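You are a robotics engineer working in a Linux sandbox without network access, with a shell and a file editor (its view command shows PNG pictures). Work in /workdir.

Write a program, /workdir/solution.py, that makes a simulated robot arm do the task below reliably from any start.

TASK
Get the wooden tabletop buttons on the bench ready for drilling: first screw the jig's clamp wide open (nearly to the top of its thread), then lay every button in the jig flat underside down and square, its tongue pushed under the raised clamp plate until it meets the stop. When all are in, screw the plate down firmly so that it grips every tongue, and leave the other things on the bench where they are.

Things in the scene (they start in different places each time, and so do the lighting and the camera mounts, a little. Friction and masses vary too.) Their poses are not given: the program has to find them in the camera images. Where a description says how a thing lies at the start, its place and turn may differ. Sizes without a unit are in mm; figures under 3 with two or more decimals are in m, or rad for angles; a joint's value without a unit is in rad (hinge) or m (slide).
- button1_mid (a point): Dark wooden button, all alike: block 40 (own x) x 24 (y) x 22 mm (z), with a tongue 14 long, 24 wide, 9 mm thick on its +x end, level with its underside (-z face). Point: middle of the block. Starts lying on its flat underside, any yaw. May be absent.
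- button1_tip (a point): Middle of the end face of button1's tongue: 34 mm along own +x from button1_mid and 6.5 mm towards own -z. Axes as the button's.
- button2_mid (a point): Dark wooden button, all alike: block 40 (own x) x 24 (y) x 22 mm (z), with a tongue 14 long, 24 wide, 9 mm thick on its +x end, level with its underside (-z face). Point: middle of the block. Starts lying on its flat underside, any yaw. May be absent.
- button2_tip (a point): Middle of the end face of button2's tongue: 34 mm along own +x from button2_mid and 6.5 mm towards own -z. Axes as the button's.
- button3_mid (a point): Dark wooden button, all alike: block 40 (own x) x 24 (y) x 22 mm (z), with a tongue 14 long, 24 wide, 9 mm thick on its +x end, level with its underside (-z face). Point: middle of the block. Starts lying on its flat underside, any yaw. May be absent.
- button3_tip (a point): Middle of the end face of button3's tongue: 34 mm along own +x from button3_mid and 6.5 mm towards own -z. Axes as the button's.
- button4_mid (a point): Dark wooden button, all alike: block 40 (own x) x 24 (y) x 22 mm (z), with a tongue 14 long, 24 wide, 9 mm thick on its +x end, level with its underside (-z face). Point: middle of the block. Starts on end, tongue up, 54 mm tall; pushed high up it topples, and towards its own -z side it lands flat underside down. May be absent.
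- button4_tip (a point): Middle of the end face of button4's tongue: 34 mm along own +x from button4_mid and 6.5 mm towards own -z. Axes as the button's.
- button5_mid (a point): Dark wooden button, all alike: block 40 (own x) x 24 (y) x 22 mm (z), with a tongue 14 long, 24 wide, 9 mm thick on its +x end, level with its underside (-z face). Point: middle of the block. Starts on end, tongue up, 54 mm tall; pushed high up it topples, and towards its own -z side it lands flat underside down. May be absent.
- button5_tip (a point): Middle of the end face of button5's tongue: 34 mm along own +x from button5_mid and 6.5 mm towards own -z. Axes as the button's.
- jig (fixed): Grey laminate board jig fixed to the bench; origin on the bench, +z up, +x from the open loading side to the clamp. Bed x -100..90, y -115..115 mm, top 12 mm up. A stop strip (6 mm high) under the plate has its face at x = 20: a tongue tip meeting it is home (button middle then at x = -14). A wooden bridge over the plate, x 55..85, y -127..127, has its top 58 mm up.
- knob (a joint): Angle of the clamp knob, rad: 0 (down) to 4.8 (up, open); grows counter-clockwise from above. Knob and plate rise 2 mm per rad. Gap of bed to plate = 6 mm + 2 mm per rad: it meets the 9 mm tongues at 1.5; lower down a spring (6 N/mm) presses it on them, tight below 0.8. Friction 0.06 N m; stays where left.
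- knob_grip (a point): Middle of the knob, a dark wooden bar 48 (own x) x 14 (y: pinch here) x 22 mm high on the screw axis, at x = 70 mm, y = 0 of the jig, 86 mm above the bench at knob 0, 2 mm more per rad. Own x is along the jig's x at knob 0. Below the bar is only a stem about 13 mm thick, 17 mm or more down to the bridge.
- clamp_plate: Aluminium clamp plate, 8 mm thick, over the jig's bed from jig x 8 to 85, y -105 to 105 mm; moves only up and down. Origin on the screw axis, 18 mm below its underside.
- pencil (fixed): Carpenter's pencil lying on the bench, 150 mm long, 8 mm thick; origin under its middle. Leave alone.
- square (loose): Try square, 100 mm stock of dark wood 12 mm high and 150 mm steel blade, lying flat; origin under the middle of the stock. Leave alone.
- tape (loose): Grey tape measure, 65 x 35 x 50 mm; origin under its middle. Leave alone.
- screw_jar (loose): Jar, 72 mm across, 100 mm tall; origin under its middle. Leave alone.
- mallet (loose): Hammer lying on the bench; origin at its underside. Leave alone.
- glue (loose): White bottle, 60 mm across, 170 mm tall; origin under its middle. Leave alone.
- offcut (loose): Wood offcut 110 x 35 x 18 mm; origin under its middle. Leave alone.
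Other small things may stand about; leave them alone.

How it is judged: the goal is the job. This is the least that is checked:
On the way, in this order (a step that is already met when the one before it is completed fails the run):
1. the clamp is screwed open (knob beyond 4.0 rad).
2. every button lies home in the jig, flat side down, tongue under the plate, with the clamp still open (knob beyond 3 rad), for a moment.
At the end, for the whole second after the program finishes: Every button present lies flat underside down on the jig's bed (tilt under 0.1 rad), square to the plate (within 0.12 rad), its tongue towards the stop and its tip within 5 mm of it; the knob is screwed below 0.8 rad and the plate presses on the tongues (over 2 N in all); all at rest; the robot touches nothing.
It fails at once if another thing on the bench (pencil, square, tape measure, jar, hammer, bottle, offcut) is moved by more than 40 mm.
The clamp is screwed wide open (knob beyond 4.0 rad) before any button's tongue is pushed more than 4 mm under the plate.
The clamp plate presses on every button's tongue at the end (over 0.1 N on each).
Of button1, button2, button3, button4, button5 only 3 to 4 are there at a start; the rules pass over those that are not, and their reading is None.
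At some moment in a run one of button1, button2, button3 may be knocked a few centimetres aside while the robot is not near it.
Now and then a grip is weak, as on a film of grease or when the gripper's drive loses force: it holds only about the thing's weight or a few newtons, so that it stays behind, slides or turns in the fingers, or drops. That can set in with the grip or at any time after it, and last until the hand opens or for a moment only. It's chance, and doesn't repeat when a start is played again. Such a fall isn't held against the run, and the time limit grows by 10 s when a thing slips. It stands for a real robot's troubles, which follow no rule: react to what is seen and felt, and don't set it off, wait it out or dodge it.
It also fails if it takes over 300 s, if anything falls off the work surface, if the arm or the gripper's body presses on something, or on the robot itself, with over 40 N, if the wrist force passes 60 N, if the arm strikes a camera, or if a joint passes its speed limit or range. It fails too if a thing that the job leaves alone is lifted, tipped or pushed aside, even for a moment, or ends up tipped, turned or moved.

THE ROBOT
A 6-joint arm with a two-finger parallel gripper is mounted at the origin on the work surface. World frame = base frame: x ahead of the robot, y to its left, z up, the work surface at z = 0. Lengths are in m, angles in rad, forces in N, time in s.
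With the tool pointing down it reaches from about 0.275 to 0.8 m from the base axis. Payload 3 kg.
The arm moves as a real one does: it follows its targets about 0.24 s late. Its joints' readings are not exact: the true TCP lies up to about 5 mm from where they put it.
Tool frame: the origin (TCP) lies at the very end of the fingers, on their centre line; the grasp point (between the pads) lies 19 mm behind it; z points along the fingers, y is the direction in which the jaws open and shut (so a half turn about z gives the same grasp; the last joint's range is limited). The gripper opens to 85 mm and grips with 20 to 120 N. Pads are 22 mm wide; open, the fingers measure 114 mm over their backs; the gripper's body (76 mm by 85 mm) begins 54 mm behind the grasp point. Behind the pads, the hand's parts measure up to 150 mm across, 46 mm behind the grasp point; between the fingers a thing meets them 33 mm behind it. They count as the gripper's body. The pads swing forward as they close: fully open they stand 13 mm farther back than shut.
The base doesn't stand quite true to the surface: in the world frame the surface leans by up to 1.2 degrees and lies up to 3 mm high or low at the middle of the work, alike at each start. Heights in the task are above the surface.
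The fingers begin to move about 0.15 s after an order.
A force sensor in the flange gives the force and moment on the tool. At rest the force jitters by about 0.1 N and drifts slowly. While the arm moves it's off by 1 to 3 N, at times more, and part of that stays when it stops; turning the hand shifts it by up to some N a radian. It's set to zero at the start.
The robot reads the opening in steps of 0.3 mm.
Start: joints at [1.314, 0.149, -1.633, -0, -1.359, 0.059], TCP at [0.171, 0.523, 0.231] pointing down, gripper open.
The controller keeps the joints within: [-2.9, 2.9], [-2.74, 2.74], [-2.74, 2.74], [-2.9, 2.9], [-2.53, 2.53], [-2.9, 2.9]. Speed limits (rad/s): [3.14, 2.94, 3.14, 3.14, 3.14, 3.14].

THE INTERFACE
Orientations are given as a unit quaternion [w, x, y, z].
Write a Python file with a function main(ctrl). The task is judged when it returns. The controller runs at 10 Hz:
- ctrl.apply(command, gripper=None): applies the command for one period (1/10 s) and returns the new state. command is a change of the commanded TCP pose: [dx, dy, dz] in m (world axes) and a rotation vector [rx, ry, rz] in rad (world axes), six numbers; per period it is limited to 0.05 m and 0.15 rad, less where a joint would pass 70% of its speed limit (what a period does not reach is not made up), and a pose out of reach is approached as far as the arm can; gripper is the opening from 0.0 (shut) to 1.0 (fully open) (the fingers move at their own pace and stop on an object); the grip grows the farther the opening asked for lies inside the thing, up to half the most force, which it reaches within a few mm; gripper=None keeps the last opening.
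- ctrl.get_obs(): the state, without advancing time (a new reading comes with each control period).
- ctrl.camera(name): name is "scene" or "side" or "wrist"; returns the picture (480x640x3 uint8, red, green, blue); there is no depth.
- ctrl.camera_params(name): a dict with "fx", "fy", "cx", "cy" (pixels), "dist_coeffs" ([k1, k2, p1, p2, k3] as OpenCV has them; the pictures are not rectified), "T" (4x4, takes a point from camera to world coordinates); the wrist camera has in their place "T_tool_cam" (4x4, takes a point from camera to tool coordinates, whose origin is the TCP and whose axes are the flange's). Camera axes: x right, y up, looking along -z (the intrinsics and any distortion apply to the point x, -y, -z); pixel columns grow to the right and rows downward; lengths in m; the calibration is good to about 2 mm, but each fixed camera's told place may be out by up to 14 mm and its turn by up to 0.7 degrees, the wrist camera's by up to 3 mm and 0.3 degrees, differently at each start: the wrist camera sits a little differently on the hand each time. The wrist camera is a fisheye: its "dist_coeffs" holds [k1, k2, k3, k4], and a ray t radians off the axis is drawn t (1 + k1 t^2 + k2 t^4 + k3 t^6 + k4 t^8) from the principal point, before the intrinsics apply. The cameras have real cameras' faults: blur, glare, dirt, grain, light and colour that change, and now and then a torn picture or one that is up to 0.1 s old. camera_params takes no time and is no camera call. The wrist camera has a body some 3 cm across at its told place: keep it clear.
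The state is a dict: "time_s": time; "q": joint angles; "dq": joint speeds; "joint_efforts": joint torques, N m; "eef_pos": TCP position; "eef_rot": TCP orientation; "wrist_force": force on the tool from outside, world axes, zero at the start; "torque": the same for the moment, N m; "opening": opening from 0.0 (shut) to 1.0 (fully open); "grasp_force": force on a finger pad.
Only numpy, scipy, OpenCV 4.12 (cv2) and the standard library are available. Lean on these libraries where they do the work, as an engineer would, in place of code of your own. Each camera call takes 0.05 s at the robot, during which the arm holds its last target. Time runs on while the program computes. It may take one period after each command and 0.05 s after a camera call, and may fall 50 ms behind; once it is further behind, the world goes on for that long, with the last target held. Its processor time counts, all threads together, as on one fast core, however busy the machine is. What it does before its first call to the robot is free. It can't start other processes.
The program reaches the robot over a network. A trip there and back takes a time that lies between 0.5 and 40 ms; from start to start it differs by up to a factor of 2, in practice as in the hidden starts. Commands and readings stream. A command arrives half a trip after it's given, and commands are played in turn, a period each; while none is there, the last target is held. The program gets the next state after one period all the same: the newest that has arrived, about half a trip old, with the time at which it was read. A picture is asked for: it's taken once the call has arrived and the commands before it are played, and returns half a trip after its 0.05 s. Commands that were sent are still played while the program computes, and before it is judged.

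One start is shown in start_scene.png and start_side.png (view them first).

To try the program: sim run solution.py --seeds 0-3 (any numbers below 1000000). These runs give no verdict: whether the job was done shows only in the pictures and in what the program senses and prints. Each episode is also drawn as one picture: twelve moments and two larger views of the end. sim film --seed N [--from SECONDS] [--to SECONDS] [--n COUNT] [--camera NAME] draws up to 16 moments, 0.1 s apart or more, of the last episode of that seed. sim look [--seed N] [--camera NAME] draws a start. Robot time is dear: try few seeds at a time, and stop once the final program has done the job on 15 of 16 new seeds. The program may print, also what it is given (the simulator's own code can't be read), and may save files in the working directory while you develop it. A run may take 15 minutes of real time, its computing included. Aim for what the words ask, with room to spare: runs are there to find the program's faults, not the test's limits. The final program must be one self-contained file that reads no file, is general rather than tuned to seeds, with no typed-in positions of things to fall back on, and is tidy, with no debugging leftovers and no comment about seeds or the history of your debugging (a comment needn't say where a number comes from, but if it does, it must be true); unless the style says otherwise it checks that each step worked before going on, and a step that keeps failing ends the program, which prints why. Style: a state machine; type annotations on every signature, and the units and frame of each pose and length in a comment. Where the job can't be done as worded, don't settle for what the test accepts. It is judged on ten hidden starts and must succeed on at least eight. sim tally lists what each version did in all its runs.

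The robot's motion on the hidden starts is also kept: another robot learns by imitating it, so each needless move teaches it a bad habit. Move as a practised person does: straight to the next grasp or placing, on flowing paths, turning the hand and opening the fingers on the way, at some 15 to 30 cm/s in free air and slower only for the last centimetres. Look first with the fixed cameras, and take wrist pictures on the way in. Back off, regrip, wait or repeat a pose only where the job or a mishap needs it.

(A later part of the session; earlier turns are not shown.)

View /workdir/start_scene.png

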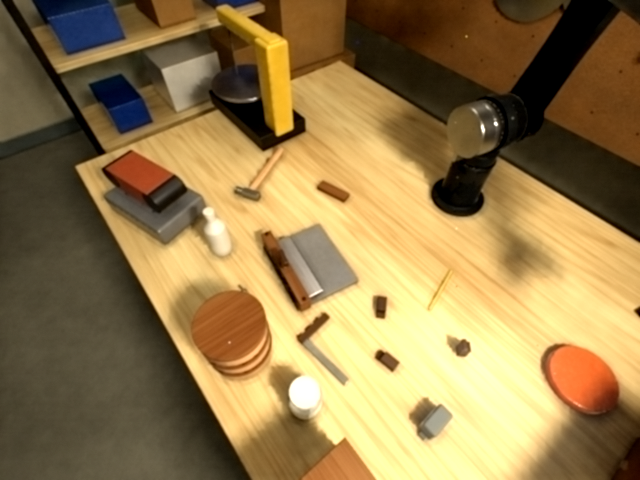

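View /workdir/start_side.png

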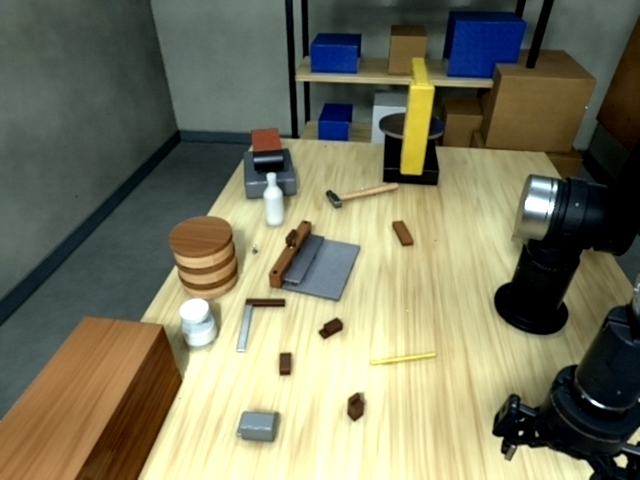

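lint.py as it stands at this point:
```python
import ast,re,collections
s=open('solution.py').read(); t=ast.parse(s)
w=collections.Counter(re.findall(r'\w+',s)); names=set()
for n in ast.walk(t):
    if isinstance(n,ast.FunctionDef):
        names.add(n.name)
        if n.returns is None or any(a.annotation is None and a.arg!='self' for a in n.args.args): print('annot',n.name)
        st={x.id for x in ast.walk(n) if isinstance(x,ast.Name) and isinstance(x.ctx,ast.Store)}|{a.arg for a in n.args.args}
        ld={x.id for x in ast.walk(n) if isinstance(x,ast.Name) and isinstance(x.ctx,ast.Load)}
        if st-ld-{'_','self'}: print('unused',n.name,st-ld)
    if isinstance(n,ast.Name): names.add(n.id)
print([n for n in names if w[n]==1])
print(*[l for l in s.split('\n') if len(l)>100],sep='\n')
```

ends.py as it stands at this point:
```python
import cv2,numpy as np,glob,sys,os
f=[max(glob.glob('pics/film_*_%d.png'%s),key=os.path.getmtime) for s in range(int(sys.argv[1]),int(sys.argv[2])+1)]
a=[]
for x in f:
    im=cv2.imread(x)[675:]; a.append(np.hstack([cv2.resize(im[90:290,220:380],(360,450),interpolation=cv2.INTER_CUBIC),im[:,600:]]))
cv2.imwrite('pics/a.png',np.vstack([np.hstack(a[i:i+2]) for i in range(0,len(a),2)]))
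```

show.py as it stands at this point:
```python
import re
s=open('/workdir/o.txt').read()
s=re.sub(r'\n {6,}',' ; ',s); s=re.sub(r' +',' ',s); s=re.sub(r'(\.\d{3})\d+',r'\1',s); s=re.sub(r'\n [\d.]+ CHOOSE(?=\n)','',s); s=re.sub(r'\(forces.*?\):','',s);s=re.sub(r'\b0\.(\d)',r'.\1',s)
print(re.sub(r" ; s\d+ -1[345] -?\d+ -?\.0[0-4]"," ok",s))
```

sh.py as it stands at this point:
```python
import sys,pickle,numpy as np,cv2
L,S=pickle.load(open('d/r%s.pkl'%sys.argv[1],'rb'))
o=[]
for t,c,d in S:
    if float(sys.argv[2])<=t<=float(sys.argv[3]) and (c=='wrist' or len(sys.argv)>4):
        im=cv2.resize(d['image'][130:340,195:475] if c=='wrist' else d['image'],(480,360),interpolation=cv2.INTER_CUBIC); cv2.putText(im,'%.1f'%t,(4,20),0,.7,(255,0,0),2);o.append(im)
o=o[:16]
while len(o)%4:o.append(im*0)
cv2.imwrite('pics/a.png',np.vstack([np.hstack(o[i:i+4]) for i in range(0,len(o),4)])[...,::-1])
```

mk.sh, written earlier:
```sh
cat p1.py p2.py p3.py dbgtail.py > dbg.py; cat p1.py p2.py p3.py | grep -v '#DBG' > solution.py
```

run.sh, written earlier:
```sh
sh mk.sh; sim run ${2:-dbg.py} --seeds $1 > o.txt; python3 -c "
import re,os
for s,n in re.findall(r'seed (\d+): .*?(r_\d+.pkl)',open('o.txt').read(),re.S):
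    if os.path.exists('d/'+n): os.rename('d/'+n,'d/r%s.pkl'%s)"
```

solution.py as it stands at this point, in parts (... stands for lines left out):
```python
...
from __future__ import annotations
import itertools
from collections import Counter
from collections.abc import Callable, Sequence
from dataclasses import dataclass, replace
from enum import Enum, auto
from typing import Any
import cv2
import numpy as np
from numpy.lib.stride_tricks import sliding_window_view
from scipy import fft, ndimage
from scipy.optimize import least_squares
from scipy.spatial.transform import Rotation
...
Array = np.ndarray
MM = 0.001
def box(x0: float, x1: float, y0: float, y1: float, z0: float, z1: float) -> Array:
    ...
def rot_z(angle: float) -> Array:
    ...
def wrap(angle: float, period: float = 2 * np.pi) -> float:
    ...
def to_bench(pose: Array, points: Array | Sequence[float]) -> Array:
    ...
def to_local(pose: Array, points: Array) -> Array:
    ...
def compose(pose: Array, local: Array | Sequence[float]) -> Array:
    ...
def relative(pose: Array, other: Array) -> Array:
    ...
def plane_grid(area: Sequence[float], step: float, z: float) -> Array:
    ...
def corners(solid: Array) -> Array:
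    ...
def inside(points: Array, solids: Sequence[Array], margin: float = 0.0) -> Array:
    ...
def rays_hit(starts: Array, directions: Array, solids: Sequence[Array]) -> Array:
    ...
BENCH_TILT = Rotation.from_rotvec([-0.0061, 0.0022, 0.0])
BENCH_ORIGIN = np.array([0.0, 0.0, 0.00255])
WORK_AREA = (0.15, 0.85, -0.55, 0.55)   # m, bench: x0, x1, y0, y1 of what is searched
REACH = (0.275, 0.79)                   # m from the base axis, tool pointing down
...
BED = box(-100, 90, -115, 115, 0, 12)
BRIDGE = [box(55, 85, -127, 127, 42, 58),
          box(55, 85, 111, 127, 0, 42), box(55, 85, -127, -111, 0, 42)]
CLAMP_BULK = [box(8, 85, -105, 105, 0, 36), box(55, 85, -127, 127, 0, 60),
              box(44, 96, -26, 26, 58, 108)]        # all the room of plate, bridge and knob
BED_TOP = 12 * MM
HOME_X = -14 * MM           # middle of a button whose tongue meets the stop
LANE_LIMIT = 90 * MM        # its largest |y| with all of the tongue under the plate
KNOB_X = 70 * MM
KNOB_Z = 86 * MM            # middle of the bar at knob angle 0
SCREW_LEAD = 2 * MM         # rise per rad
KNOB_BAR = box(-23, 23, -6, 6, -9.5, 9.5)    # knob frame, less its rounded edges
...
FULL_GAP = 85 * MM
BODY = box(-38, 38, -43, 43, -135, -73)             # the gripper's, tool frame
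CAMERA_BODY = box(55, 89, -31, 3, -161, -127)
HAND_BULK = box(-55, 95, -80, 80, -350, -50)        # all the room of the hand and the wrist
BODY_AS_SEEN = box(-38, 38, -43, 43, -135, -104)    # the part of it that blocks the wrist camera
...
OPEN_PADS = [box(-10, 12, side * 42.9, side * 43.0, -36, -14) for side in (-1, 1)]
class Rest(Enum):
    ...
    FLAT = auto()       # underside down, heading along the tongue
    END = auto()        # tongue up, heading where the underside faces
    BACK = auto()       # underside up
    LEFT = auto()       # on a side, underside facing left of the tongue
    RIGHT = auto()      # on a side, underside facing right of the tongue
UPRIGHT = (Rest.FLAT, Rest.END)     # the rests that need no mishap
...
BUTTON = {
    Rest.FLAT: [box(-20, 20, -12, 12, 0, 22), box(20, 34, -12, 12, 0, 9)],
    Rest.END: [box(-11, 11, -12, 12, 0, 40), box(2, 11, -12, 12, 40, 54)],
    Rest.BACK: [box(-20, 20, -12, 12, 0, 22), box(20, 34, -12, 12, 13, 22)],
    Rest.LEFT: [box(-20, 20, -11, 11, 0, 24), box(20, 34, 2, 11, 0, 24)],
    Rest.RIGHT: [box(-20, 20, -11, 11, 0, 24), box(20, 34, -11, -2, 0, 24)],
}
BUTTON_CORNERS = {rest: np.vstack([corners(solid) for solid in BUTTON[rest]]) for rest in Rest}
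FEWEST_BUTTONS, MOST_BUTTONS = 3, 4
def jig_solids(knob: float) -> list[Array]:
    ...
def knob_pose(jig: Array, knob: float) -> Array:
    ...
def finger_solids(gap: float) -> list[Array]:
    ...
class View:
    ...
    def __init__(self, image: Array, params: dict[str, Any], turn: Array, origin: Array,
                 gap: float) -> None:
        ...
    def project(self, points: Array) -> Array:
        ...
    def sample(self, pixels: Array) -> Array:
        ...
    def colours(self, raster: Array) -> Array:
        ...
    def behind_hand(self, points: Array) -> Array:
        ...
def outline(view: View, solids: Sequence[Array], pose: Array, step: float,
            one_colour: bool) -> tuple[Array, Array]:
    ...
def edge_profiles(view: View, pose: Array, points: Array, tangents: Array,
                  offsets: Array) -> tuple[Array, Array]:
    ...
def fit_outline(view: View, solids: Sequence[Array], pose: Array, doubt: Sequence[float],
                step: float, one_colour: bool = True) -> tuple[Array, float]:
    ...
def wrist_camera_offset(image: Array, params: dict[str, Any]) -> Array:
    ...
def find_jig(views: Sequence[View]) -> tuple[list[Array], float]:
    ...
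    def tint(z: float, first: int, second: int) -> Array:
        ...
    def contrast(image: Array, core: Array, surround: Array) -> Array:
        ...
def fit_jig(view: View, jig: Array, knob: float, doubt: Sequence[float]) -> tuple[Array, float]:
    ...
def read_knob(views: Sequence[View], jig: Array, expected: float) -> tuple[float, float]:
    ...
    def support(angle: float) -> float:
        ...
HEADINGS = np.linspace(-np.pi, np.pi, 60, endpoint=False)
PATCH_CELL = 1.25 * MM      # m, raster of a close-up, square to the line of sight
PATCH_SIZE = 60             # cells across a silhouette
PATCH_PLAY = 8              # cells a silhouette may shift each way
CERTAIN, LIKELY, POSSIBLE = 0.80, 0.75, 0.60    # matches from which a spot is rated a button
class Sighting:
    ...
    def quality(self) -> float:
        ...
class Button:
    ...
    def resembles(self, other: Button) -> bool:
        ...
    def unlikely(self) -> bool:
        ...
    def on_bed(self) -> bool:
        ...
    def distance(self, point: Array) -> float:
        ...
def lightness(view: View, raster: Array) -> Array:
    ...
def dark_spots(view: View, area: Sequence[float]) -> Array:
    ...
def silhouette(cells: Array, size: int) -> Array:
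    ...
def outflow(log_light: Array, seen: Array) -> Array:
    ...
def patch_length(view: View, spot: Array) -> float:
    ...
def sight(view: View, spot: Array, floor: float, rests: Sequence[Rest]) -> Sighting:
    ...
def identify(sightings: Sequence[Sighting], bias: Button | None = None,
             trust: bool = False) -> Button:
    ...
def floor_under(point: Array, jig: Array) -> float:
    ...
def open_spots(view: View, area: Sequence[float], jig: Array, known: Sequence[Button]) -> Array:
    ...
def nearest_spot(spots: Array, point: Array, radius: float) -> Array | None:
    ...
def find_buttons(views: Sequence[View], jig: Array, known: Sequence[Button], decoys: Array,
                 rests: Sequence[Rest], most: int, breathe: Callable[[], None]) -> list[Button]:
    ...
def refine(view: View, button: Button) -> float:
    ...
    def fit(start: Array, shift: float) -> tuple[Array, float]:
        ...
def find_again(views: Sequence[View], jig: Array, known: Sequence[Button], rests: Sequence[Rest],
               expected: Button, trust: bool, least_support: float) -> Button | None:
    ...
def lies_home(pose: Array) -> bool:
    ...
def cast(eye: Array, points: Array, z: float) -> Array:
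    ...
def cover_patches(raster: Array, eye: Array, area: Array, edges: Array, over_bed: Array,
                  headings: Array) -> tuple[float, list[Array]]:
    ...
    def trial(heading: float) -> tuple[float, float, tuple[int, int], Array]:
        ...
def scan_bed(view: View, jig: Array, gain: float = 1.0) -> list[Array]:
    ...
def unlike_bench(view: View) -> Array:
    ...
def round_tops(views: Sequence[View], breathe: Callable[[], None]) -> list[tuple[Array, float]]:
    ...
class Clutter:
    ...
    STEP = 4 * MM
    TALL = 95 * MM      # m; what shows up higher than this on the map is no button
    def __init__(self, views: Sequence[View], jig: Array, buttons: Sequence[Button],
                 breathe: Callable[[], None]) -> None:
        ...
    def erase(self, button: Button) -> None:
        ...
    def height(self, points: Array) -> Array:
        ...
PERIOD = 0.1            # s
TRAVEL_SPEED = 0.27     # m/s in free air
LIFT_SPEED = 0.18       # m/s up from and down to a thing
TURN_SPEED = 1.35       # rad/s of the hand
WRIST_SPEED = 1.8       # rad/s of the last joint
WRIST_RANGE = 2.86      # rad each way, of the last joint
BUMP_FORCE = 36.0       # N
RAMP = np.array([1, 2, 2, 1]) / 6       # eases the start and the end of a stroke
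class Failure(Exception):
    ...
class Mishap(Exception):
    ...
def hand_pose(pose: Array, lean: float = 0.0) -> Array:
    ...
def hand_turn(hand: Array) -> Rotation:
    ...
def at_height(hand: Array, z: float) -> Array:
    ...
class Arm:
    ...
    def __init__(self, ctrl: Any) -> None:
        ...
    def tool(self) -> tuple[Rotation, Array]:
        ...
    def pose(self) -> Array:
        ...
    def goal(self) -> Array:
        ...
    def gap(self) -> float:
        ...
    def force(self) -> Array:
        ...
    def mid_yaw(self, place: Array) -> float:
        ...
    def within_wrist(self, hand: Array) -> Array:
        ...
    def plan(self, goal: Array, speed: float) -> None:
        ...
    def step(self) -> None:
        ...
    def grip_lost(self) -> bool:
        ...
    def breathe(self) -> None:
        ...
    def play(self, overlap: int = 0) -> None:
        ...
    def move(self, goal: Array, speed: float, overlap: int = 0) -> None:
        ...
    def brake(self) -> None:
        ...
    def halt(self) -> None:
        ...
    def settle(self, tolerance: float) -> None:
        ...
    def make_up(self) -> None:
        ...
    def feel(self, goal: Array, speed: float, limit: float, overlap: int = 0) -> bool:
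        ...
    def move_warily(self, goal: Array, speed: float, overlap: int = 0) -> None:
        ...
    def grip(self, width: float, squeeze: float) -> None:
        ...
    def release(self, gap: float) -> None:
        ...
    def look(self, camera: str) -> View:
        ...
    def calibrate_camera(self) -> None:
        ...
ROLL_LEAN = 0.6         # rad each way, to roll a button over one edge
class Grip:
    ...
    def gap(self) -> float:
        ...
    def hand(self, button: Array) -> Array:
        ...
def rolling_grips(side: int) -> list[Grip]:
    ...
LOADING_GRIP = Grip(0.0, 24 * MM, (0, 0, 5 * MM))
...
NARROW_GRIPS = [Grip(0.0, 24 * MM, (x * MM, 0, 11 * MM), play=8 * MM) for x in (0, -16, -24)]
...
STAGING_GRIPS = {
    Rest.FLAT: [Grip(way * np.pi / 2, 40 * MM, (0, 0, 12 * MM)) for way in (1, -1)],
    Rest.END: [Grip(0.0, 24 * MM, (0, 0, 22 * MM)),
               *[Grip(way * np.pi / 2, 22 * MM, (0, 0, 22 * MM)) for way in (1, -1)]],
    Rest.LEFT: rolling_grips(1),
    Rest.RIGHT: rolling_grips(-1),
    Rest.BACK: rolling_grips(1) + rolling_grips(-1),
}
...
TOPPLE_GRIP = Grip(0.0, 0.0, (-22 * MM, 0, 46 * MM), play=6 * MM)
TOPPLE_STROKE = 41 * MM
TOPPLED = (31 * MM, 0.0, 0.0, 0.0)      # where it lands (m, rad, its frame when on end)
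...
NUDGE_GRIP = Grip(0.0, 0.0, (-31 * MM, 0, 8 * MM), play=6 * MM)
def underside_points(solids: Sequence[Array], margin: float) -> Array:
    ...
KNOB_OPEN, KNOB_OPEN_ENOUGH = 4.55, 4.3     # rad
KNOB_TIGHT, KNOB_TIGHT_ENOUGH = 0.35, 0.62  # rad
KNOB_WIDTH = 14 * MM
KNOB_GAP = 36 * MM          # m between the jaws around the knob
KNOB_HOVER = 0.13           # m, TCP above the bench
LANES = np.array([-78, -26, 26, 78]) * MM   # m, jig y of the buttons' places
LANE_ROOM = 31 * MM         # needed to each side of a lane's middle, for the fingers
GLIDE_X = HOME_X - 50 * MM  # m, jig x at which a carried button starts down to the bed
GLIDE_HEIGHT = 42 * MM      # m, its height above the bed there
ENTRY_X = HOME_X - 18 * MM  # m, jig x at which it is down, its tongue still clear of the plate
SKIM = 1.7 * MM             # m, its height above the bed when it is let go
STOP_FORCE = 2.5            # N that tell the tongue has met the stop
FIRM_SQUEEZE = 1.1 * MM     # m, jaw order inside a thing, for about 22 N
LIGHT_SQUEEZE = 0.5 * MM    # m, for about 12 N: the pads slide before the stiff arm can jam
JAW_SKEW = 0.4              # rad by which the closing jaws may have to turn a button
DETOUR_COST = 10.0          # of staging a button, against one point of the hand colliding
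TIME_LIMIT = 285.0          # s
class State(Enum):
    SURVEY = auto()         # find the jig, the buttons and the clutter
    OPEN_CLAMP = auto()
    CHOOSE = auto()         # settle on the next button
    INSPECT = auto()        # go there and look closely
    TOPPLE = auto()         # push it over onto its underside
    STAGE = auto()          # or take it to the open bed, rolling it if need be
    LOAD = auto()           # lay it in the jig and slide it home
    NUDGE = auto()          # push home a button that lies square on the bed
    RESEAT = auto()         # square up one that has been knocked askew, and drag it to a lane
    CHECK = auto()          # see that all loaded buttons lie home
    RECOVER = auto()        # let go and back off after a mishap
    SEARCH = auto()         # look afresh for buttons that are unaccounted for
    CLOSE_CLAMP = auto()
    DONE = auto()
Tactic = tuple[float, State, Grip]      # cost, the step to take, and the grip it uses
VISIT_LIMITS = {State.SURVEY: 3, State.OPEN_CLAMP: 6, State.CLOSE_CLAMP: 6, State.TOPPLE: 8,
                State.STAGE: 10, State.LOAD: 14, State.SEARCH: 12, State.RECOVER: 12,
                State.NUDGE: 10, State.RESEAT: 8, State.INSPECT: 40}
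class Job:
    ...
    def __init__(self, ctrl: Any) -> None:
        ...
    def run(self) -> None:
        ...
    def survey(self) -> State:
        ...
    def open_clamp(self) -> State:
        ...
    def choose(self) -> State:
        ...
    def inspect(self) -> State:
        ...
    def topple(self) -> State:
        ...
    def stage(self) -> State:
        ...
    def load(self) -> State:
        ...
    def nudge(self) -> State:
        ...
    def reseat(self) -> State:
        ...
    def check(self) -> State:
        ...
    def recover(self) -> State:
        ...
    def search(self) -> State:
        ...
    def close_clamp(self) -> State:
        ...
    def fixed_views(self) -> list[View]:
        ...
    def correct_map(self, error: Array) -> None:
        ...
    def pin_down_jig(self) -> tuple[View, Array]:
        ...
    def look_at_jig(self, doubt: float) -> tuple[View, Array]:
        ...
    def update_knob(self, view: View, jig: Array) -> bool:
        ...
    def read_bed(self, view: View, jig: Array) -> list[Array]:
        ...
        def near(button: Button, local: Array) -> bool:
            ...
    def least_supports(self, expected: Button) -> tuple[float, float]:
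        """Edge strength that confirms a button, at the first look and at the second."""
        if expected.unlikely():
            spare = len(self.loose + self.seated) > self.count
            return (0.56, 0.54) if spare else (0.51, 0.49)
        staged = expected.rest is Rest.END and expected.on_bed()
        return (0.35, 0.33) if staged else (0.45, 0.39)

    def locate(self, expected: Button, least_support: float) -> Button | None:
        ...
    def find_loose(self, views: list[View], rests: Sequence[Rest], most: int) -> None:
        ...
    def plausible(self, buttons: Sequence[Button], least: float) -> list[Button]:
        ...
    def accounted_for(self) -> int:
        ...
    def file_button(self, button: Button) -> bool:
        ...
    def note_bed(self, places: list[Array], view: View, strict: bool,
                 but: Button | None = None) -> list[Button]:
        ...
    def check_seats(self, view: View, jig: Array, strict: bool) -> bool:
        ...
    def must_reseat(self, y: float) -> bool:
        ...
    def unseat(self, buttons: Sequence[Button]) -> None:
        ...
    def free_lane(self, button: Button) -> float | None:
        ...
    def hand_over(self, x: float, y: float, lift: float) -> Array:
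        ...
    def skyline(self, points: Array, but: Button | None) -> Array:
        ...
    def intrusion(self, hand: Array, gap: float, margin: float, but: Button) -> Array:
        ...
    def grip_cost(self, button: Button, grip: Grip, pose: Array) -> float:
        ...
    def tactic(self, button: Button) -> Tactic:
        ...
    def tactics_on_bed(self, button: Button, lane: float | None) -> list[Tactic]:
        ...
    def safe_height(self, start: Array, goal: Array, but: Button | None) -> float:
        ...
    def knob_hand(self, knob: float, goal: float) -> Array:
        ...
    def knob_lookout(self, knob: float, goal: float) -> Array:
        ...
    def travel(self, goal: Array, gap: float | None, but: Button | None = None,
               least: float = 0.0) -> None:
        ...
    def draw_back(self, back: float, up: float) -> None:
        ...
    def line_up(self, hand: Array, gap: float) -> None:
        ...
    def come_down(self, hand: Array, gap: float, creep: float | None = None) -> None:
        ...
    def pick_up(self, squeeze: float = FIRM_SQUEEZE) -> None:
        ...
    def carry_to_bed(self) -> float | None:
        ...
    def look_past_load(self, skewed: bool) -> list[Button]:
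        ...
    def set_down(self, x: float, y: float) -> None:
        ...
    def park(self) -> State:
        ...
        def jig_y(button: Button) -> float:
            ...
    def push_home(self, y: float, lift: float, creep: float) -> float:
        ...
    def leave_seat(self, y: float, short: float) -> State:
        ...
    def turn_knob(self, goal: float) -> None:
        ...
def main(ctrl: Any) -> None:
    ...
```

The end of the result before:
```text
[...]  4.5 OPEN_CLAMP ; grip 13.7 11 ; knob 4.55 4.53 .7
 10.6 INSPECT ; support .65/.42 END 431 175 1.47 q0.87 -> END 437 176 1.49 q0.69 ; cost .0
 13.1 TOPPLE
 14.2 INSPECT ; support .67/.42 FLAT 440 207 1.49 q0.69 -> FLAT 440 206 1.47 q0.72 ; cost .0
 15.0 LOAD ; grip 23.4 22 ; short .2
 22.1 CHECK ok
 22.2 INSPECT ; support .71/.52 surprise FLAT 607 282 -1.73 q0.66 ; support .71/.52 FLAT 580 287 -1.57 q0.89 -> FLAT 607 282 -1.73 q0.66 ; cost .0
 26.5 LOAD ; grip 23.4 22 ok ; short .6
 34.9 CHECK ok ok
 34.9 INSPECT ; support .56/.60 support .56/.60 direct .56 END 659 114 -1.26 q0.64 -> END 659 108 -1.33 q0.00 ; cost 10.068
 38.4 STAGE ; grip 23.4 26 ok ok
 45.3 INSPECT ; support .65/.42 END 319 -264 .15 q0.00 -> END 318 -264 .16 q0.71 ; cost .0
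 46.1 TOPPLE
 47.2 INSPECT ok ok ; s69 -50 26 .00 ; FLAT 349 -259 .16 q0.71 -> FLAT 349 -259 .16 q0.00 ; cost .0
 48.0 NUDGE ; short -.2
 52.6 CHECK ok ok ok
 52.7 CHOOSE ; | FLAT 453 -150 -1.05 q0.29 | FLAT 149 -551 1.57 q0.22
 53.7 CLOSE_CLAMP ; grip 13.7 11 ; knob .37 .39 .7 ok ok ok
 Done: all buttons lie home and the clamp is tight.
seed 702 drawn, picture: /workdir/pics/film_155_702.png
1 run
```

```bash
cd /workdir && sed -i 's/return (0.56, 0.54) if spare else/return (0.55, 0.53) if spare and expected.rest is not Rest.END else/' p4.py; sh mk.sh; python3 lint.py; md5sum solution.py; sim run solution.py --seeds 800-805 | grep -v drawn; python3 ends.py 800 805
```

View /workdir/pics/a.png

```text
unused find_buttons {'match'}
['topple', 'open_clamp', 'recover', 'reseat', 'close_clamp', 'main', 'getattr', 'inspect', 'set', 'property', 'stage', 'nudge', 'choose']

b08f0c2408715545b3381f856f02007a  solution.py
seed 800: ran (68.75 s, 2.27 s of it while the program computed)
  peaks (forces smoothed over 0.04 s; joint_speed as a share of its limit): {'wrist_N': 25.92, 'joint_speed': 0.5}
  printed:
    Done: all buttons lie home and the clamp is tight.
seed 801: ran (125.62 s, 13.71 s of it while the program computed)
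  peaks (forces smoothed over 0.04 s; joint_speed as a share of its limit): {'wrist_N': 41.24, 'joint_speed': 0.63}
  printed:
    STAGE: the hand met something
    Done: all buttons lie home and the clamp is tight.
seed 802: ran (77.34 s, 2.18 s of it while the program computed)
  peaks (forces smoothed over 0.04 s; joint_speed as a share of its limit): {'wrist_N': 19.4, 'joint_speed': 0.46}
  printed:
    Done: all buttons lie home and the clamp is tight.
seed 803: stopped at 27.31 s: the force at the wrist passed 60 N (27.31 s, 0.63 s of it while the program computed)
  peaks (forces smoothed over 0.04 s; joint_speed as a share of its limit): {'wrist_N': 65.66, 'joint_speed': 0.41}
  printed:
    LOAD: something is in the way
seed 804: ran (58.36 s, 2.04 s of it while the program computed)
  peaks (forces smoothed over 0.04 s; joint_speed as a share of its limit): {'wrist_N': 20.79, 'joint_speed': 0.46}
  printed:
    Done: all buttons lie home and the clamp is tight.
seed 805: ran (54.68 s, 1.48 s of it while the program computed)
  peaks (forces smoothed over 0.04 s; joint_speed as a share of its limit): {'wrist_N': 21.18, 'joint_speed': 0.55}
  printed:
    Done: all buttons lie home and the clamp is tight.
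6 run
```

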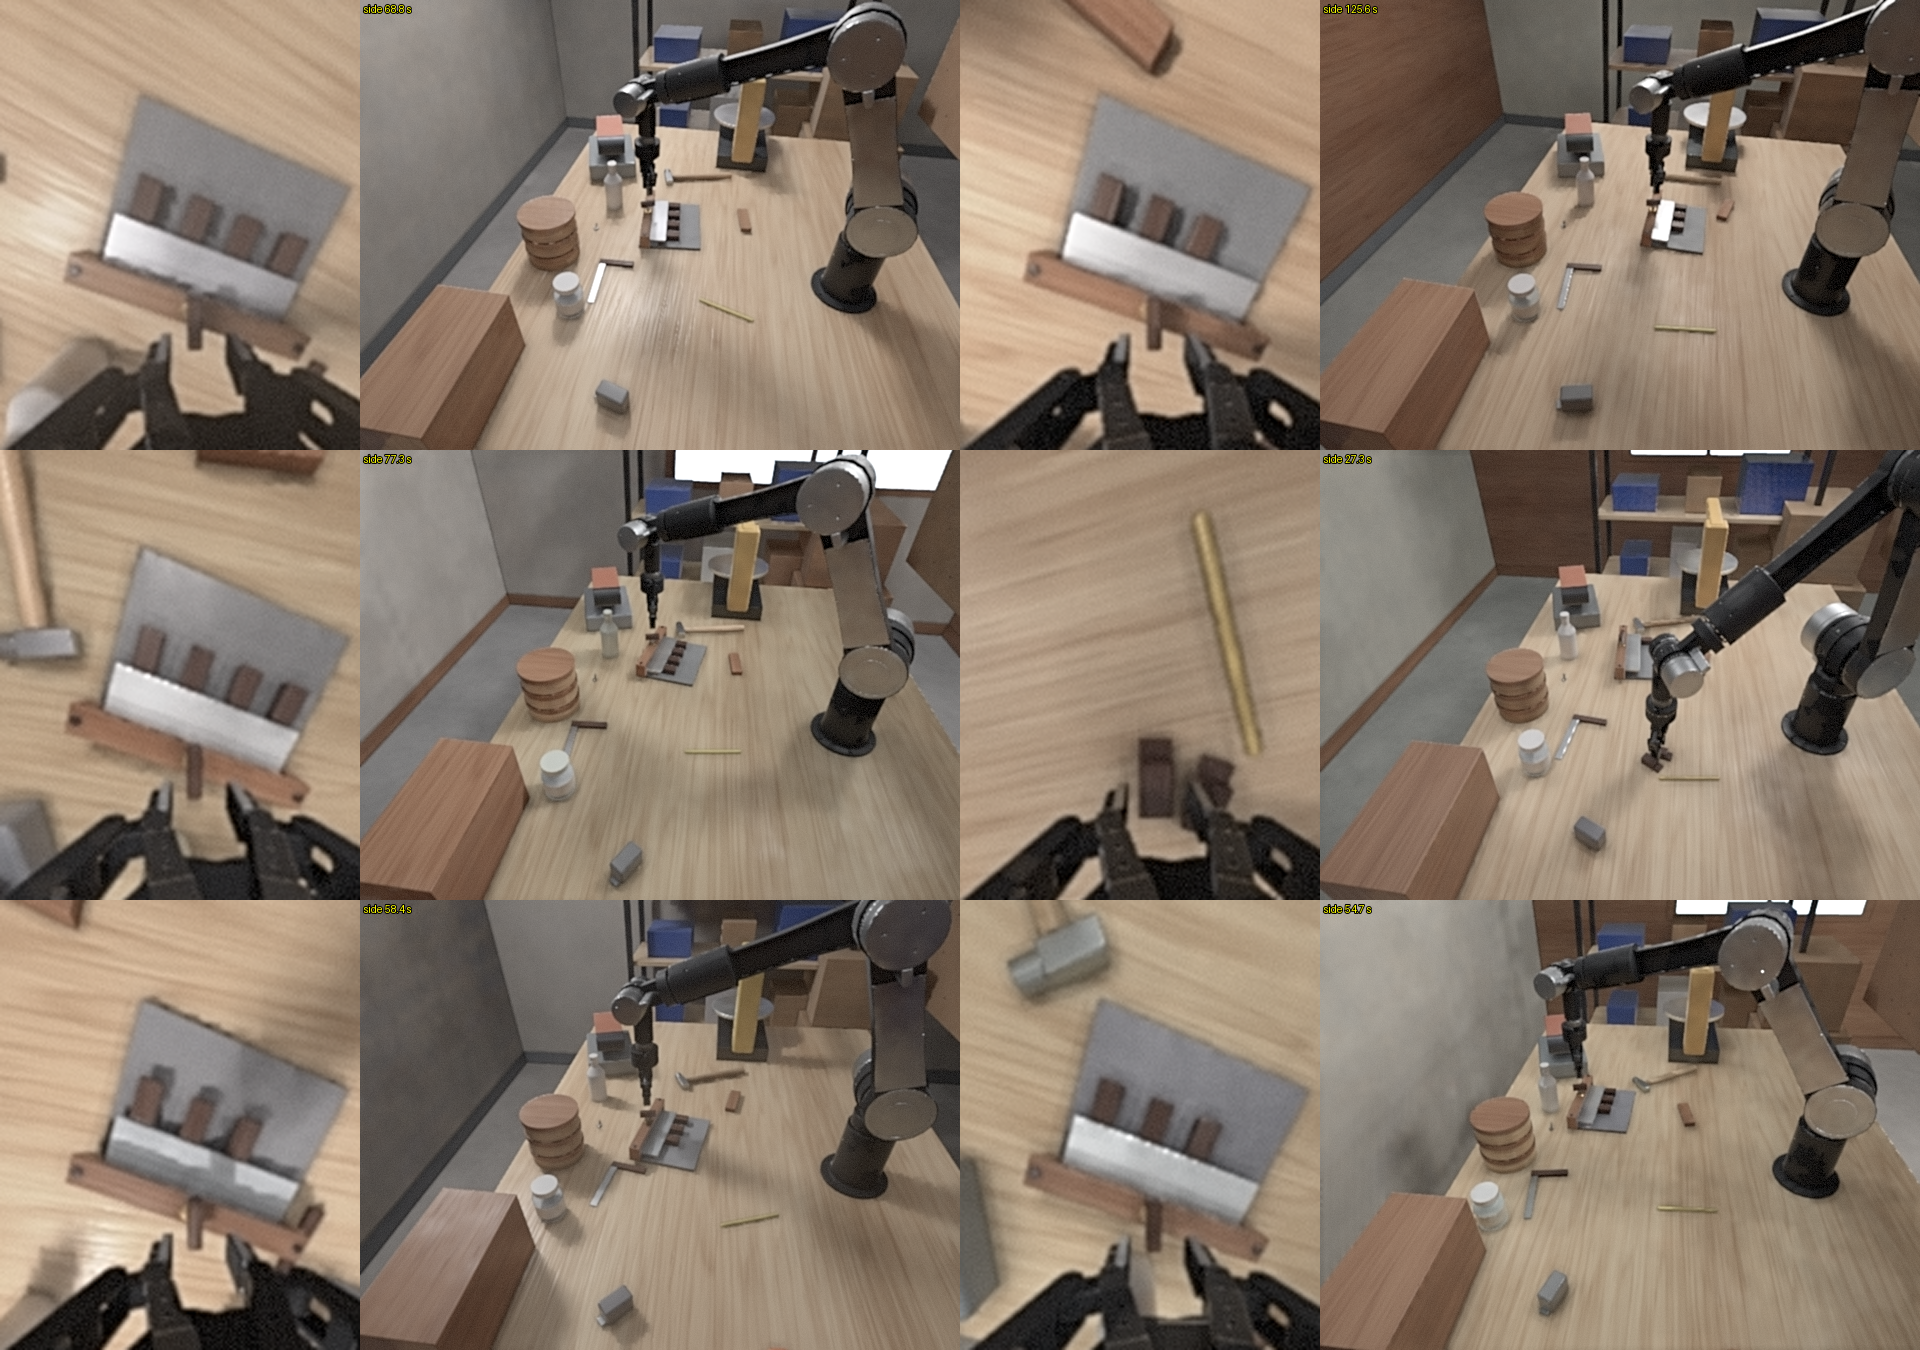

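```bash
cd /workdir && sim tally | tail -2; sh run.sh 801,803; python3 show.py; cp d/r803.pkl d/r803a.pkl; cp d/r801.pkl d/r801a.pkl; python3 sh.py 803 12 30; cp pics/a.png pics/b.png; python3 sh.py 801 12 70
```

View /workdir/pics/b.png

View /workdir/pics/a.png

```text
version 42, dbg.py: 1 runs, on seeds 702; peak wrist force 21 N, highest fall 4 mm, largest shift of a thing to be left alone 0 mm
version 43, solution.py as it stands: 6 runs, on seeds 800-805; peak wrist force 66 N, highest fall 4 mm, largest shift of a thing to be left alone 0 mm
seed 801: ran (107.57 s, 13.51 s of it while the program computed)
 peaks  {'wrist_N': 41.3, 'joint_speed': .63}
 printed:
 r_915490.pkl
 .0 SURVEY ; | [ .406 -.204 -0. -.037] | .738 | [.000 .002 .001] | FLAT 457 250 2.09 q0.83 | FLAT 595 150 -2.93 q0.78 | FLAT 544 440 .00 q0.65 | FLAT 617 43 .00 q0.53 | FLAT 518 -10 1.15 q0.52 ; jig [ .396 -.207 .001 -.038] .7 ; knob 1.57 .7 .72
 4.5 OPEN_CLAMP ; grip 13.7 11 ; knob 4.55 4.57 .71
 11.0 INSPECT ; support .70/.42 FLAT 446 247 2.09 q0.83 -> FLAT 446 247 2.12 q0.79 ; cost 16.386
 13.7 STAGE
 STAGE: the hand met something
 15.4 RECOVER
 15.7 INSPECT ; support .60/.47 FLAT 446 247 2.12 q0.79 -> BACK 440 259 -1.05 q0.79 ; cost 23.683
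 17.4 STAGE ; grip 53.0 9
 30.5 INSPECT ; support .76/.47 surprise LEFT 342 -274 -3.17 q0.77 ; support .76/.47 LEFT 329 -283 -.04 q0.79 -> LEFT 342 -274 -3.17 q0.74 ; cost 13.915
 34.7 STAGE ; grip 53.0 13
 47.5 INSPECT ; s71 -66 -67 -.02 ; FLAT 329 -283 -.04 q0.74 -> FLAT 328 -272 -.06 q0.00 ; cost .0
 50.0 LOAD ; grip 23.4 23 ; short 1.3
 56.1 CHECK ok
 56.1 INSPECT ; support .65/.47 surprise FLAT 563 108 -3.18 q0.73 ; support .65/.47 FLAT 584 146 -2.93 q0.78 -> FLAT 563 108 -3.18 q0.73 ; cost .0
 59.8 INSPECT ; support .66/.42 FLAT 563 108 -3.18 q0.73 -> FLAT 565 106 3.11 q0.71 ; cost .0
 64.1 LOAD ; grip 23.4 22 ok ; short 2.1
 71.9 CHECK ok ok
 72.0 INSPECT ; support .40/.61 direct .37 surprise None ; support .40/.61 direct .37 direct .38 surprise None ; direct .38 FLAT 534 436 .00 q0.65 -> None
 77.8 SEARCH ; | FLAT 548 452 -2.93 q0.51 | FLAT 434 85 .94 q0.34 | END 741 -54 1.47 q0.28 | FLAT 783 54 -1.88 q0.26
 78.1 SEARCH ; | BACK 532 435 .21 q0.69 | FLAT 510 -9 -2.20 q0.68 | FLAT 605 41 .00 q0.55 | END 774 27 2.62 q0.38 ok ok
 83.8 SEARCH ; | BACK 532 437 .21 q0.69 | FLAT 510 -14 -2.20 q0.65 | FLAT 606 41 .00 q0.55 | FLAT 454 -496 -3.04 q0.52 ok ok
 87.4 INSPECT ; direct .39 surprise None ; support .39/.62 direct .39 direct .39 surprise None ; direct .39 BACK 532 437 .21 q0.69 -> None
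 92.5 SEARCH ; | END 321 -493 -1.68 q0.44 | FLAT 571 467 -1.57 q0.42 | END 444 270 1.05 q0.32 | END 740 -54 1.36 q0.28
 92.9 SEARCH ; | FLAT 509 -16 .94 q0.68 | FLAT 606 41 .00 q0.55 | FLAT 710 -244 -.63 q0.36 | FLAT 738 240 -3.04 q0.35 ok ok
 98.6 SEARCH ; | FLAT 510 -14 -2.20 q0.65 | FLAT 606 41 .00 q0.55 | FLAT 454 -496 -3.04 q0.52 | FLAT 238 -281 -2.20 q0.48 ok ok
 101.8 SEARCH ; | FLAT 510 -9 -2.20 q0.60 | BACK 606 41 .10 q0.56 | FLAT 455 -495 -3.04 q0.53 | BACK 231 -288 .94 q0.49 ok ok
 106.1 SEARCH
 Stopped: only 2 of 3 buttons can be found.
seed 803: stopped at 27.09 s: the force at the wrist passed 60 N (27.09 s, .42 s of it while the program computed)
 peaks  {'wrist_N': 67.35, 'joint_speed': .41}
 printed:
 r_897902.pkl
 .0 SURVEY ; | [ .508 -.282 -0. .087] | 1.010 | [ .000 .001 -.001] | END 457 127 2.93 q0.88 | FLAT 475 185 2.83 q0.87 | END 533 4 2.72 q0.86 | FLAT 564 -491 -1.57 q0.57 | END 311 -219 .73 q0.55 ; jig [ .501 -.284 .000 .078] .66 ; knob 1.57 1.01 .69
 4.7 OPEN_CLAMP ; grip 13.7 11 ; knob 4.55 4.53 .71
 10.7 INSPECT ; support .66/.42 END 526 2 2.72 q0.86 -> END 531 3 2.74 q0.79 ; cost .0
 12.7 TOPPLE
 13.8 INSPECT ; support .72/.42 FLAT 502 15 2.74 q0.79 -> FLAT 504 15 2.73 q0.84 ; cost .0
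 14.6 LOAD ; grip 23.4 22 ; short 1.0
 21.1 CHECK ok
 21.2 INSPECT ; support .60/.42 END 454 127 2.93 q0.88 -> END 450 128 2.90 q0.58 ; cost .0
 24.3 TOPPLE
 25.4 INSPECT ; support .70/.42 FLAT 420 136 2.90 q0.58 -> FLAT 421 135 2.90 q0.75 ; cost .0
 26.2 LOAD
 LOAD: something is in the way
 27.0 RECOVER
seed 801 drawn, picture: /workdir/pics/film_163_801.png
seed 803 drawn, picture: /workdir/pics/film_163_803.png
2 run
```

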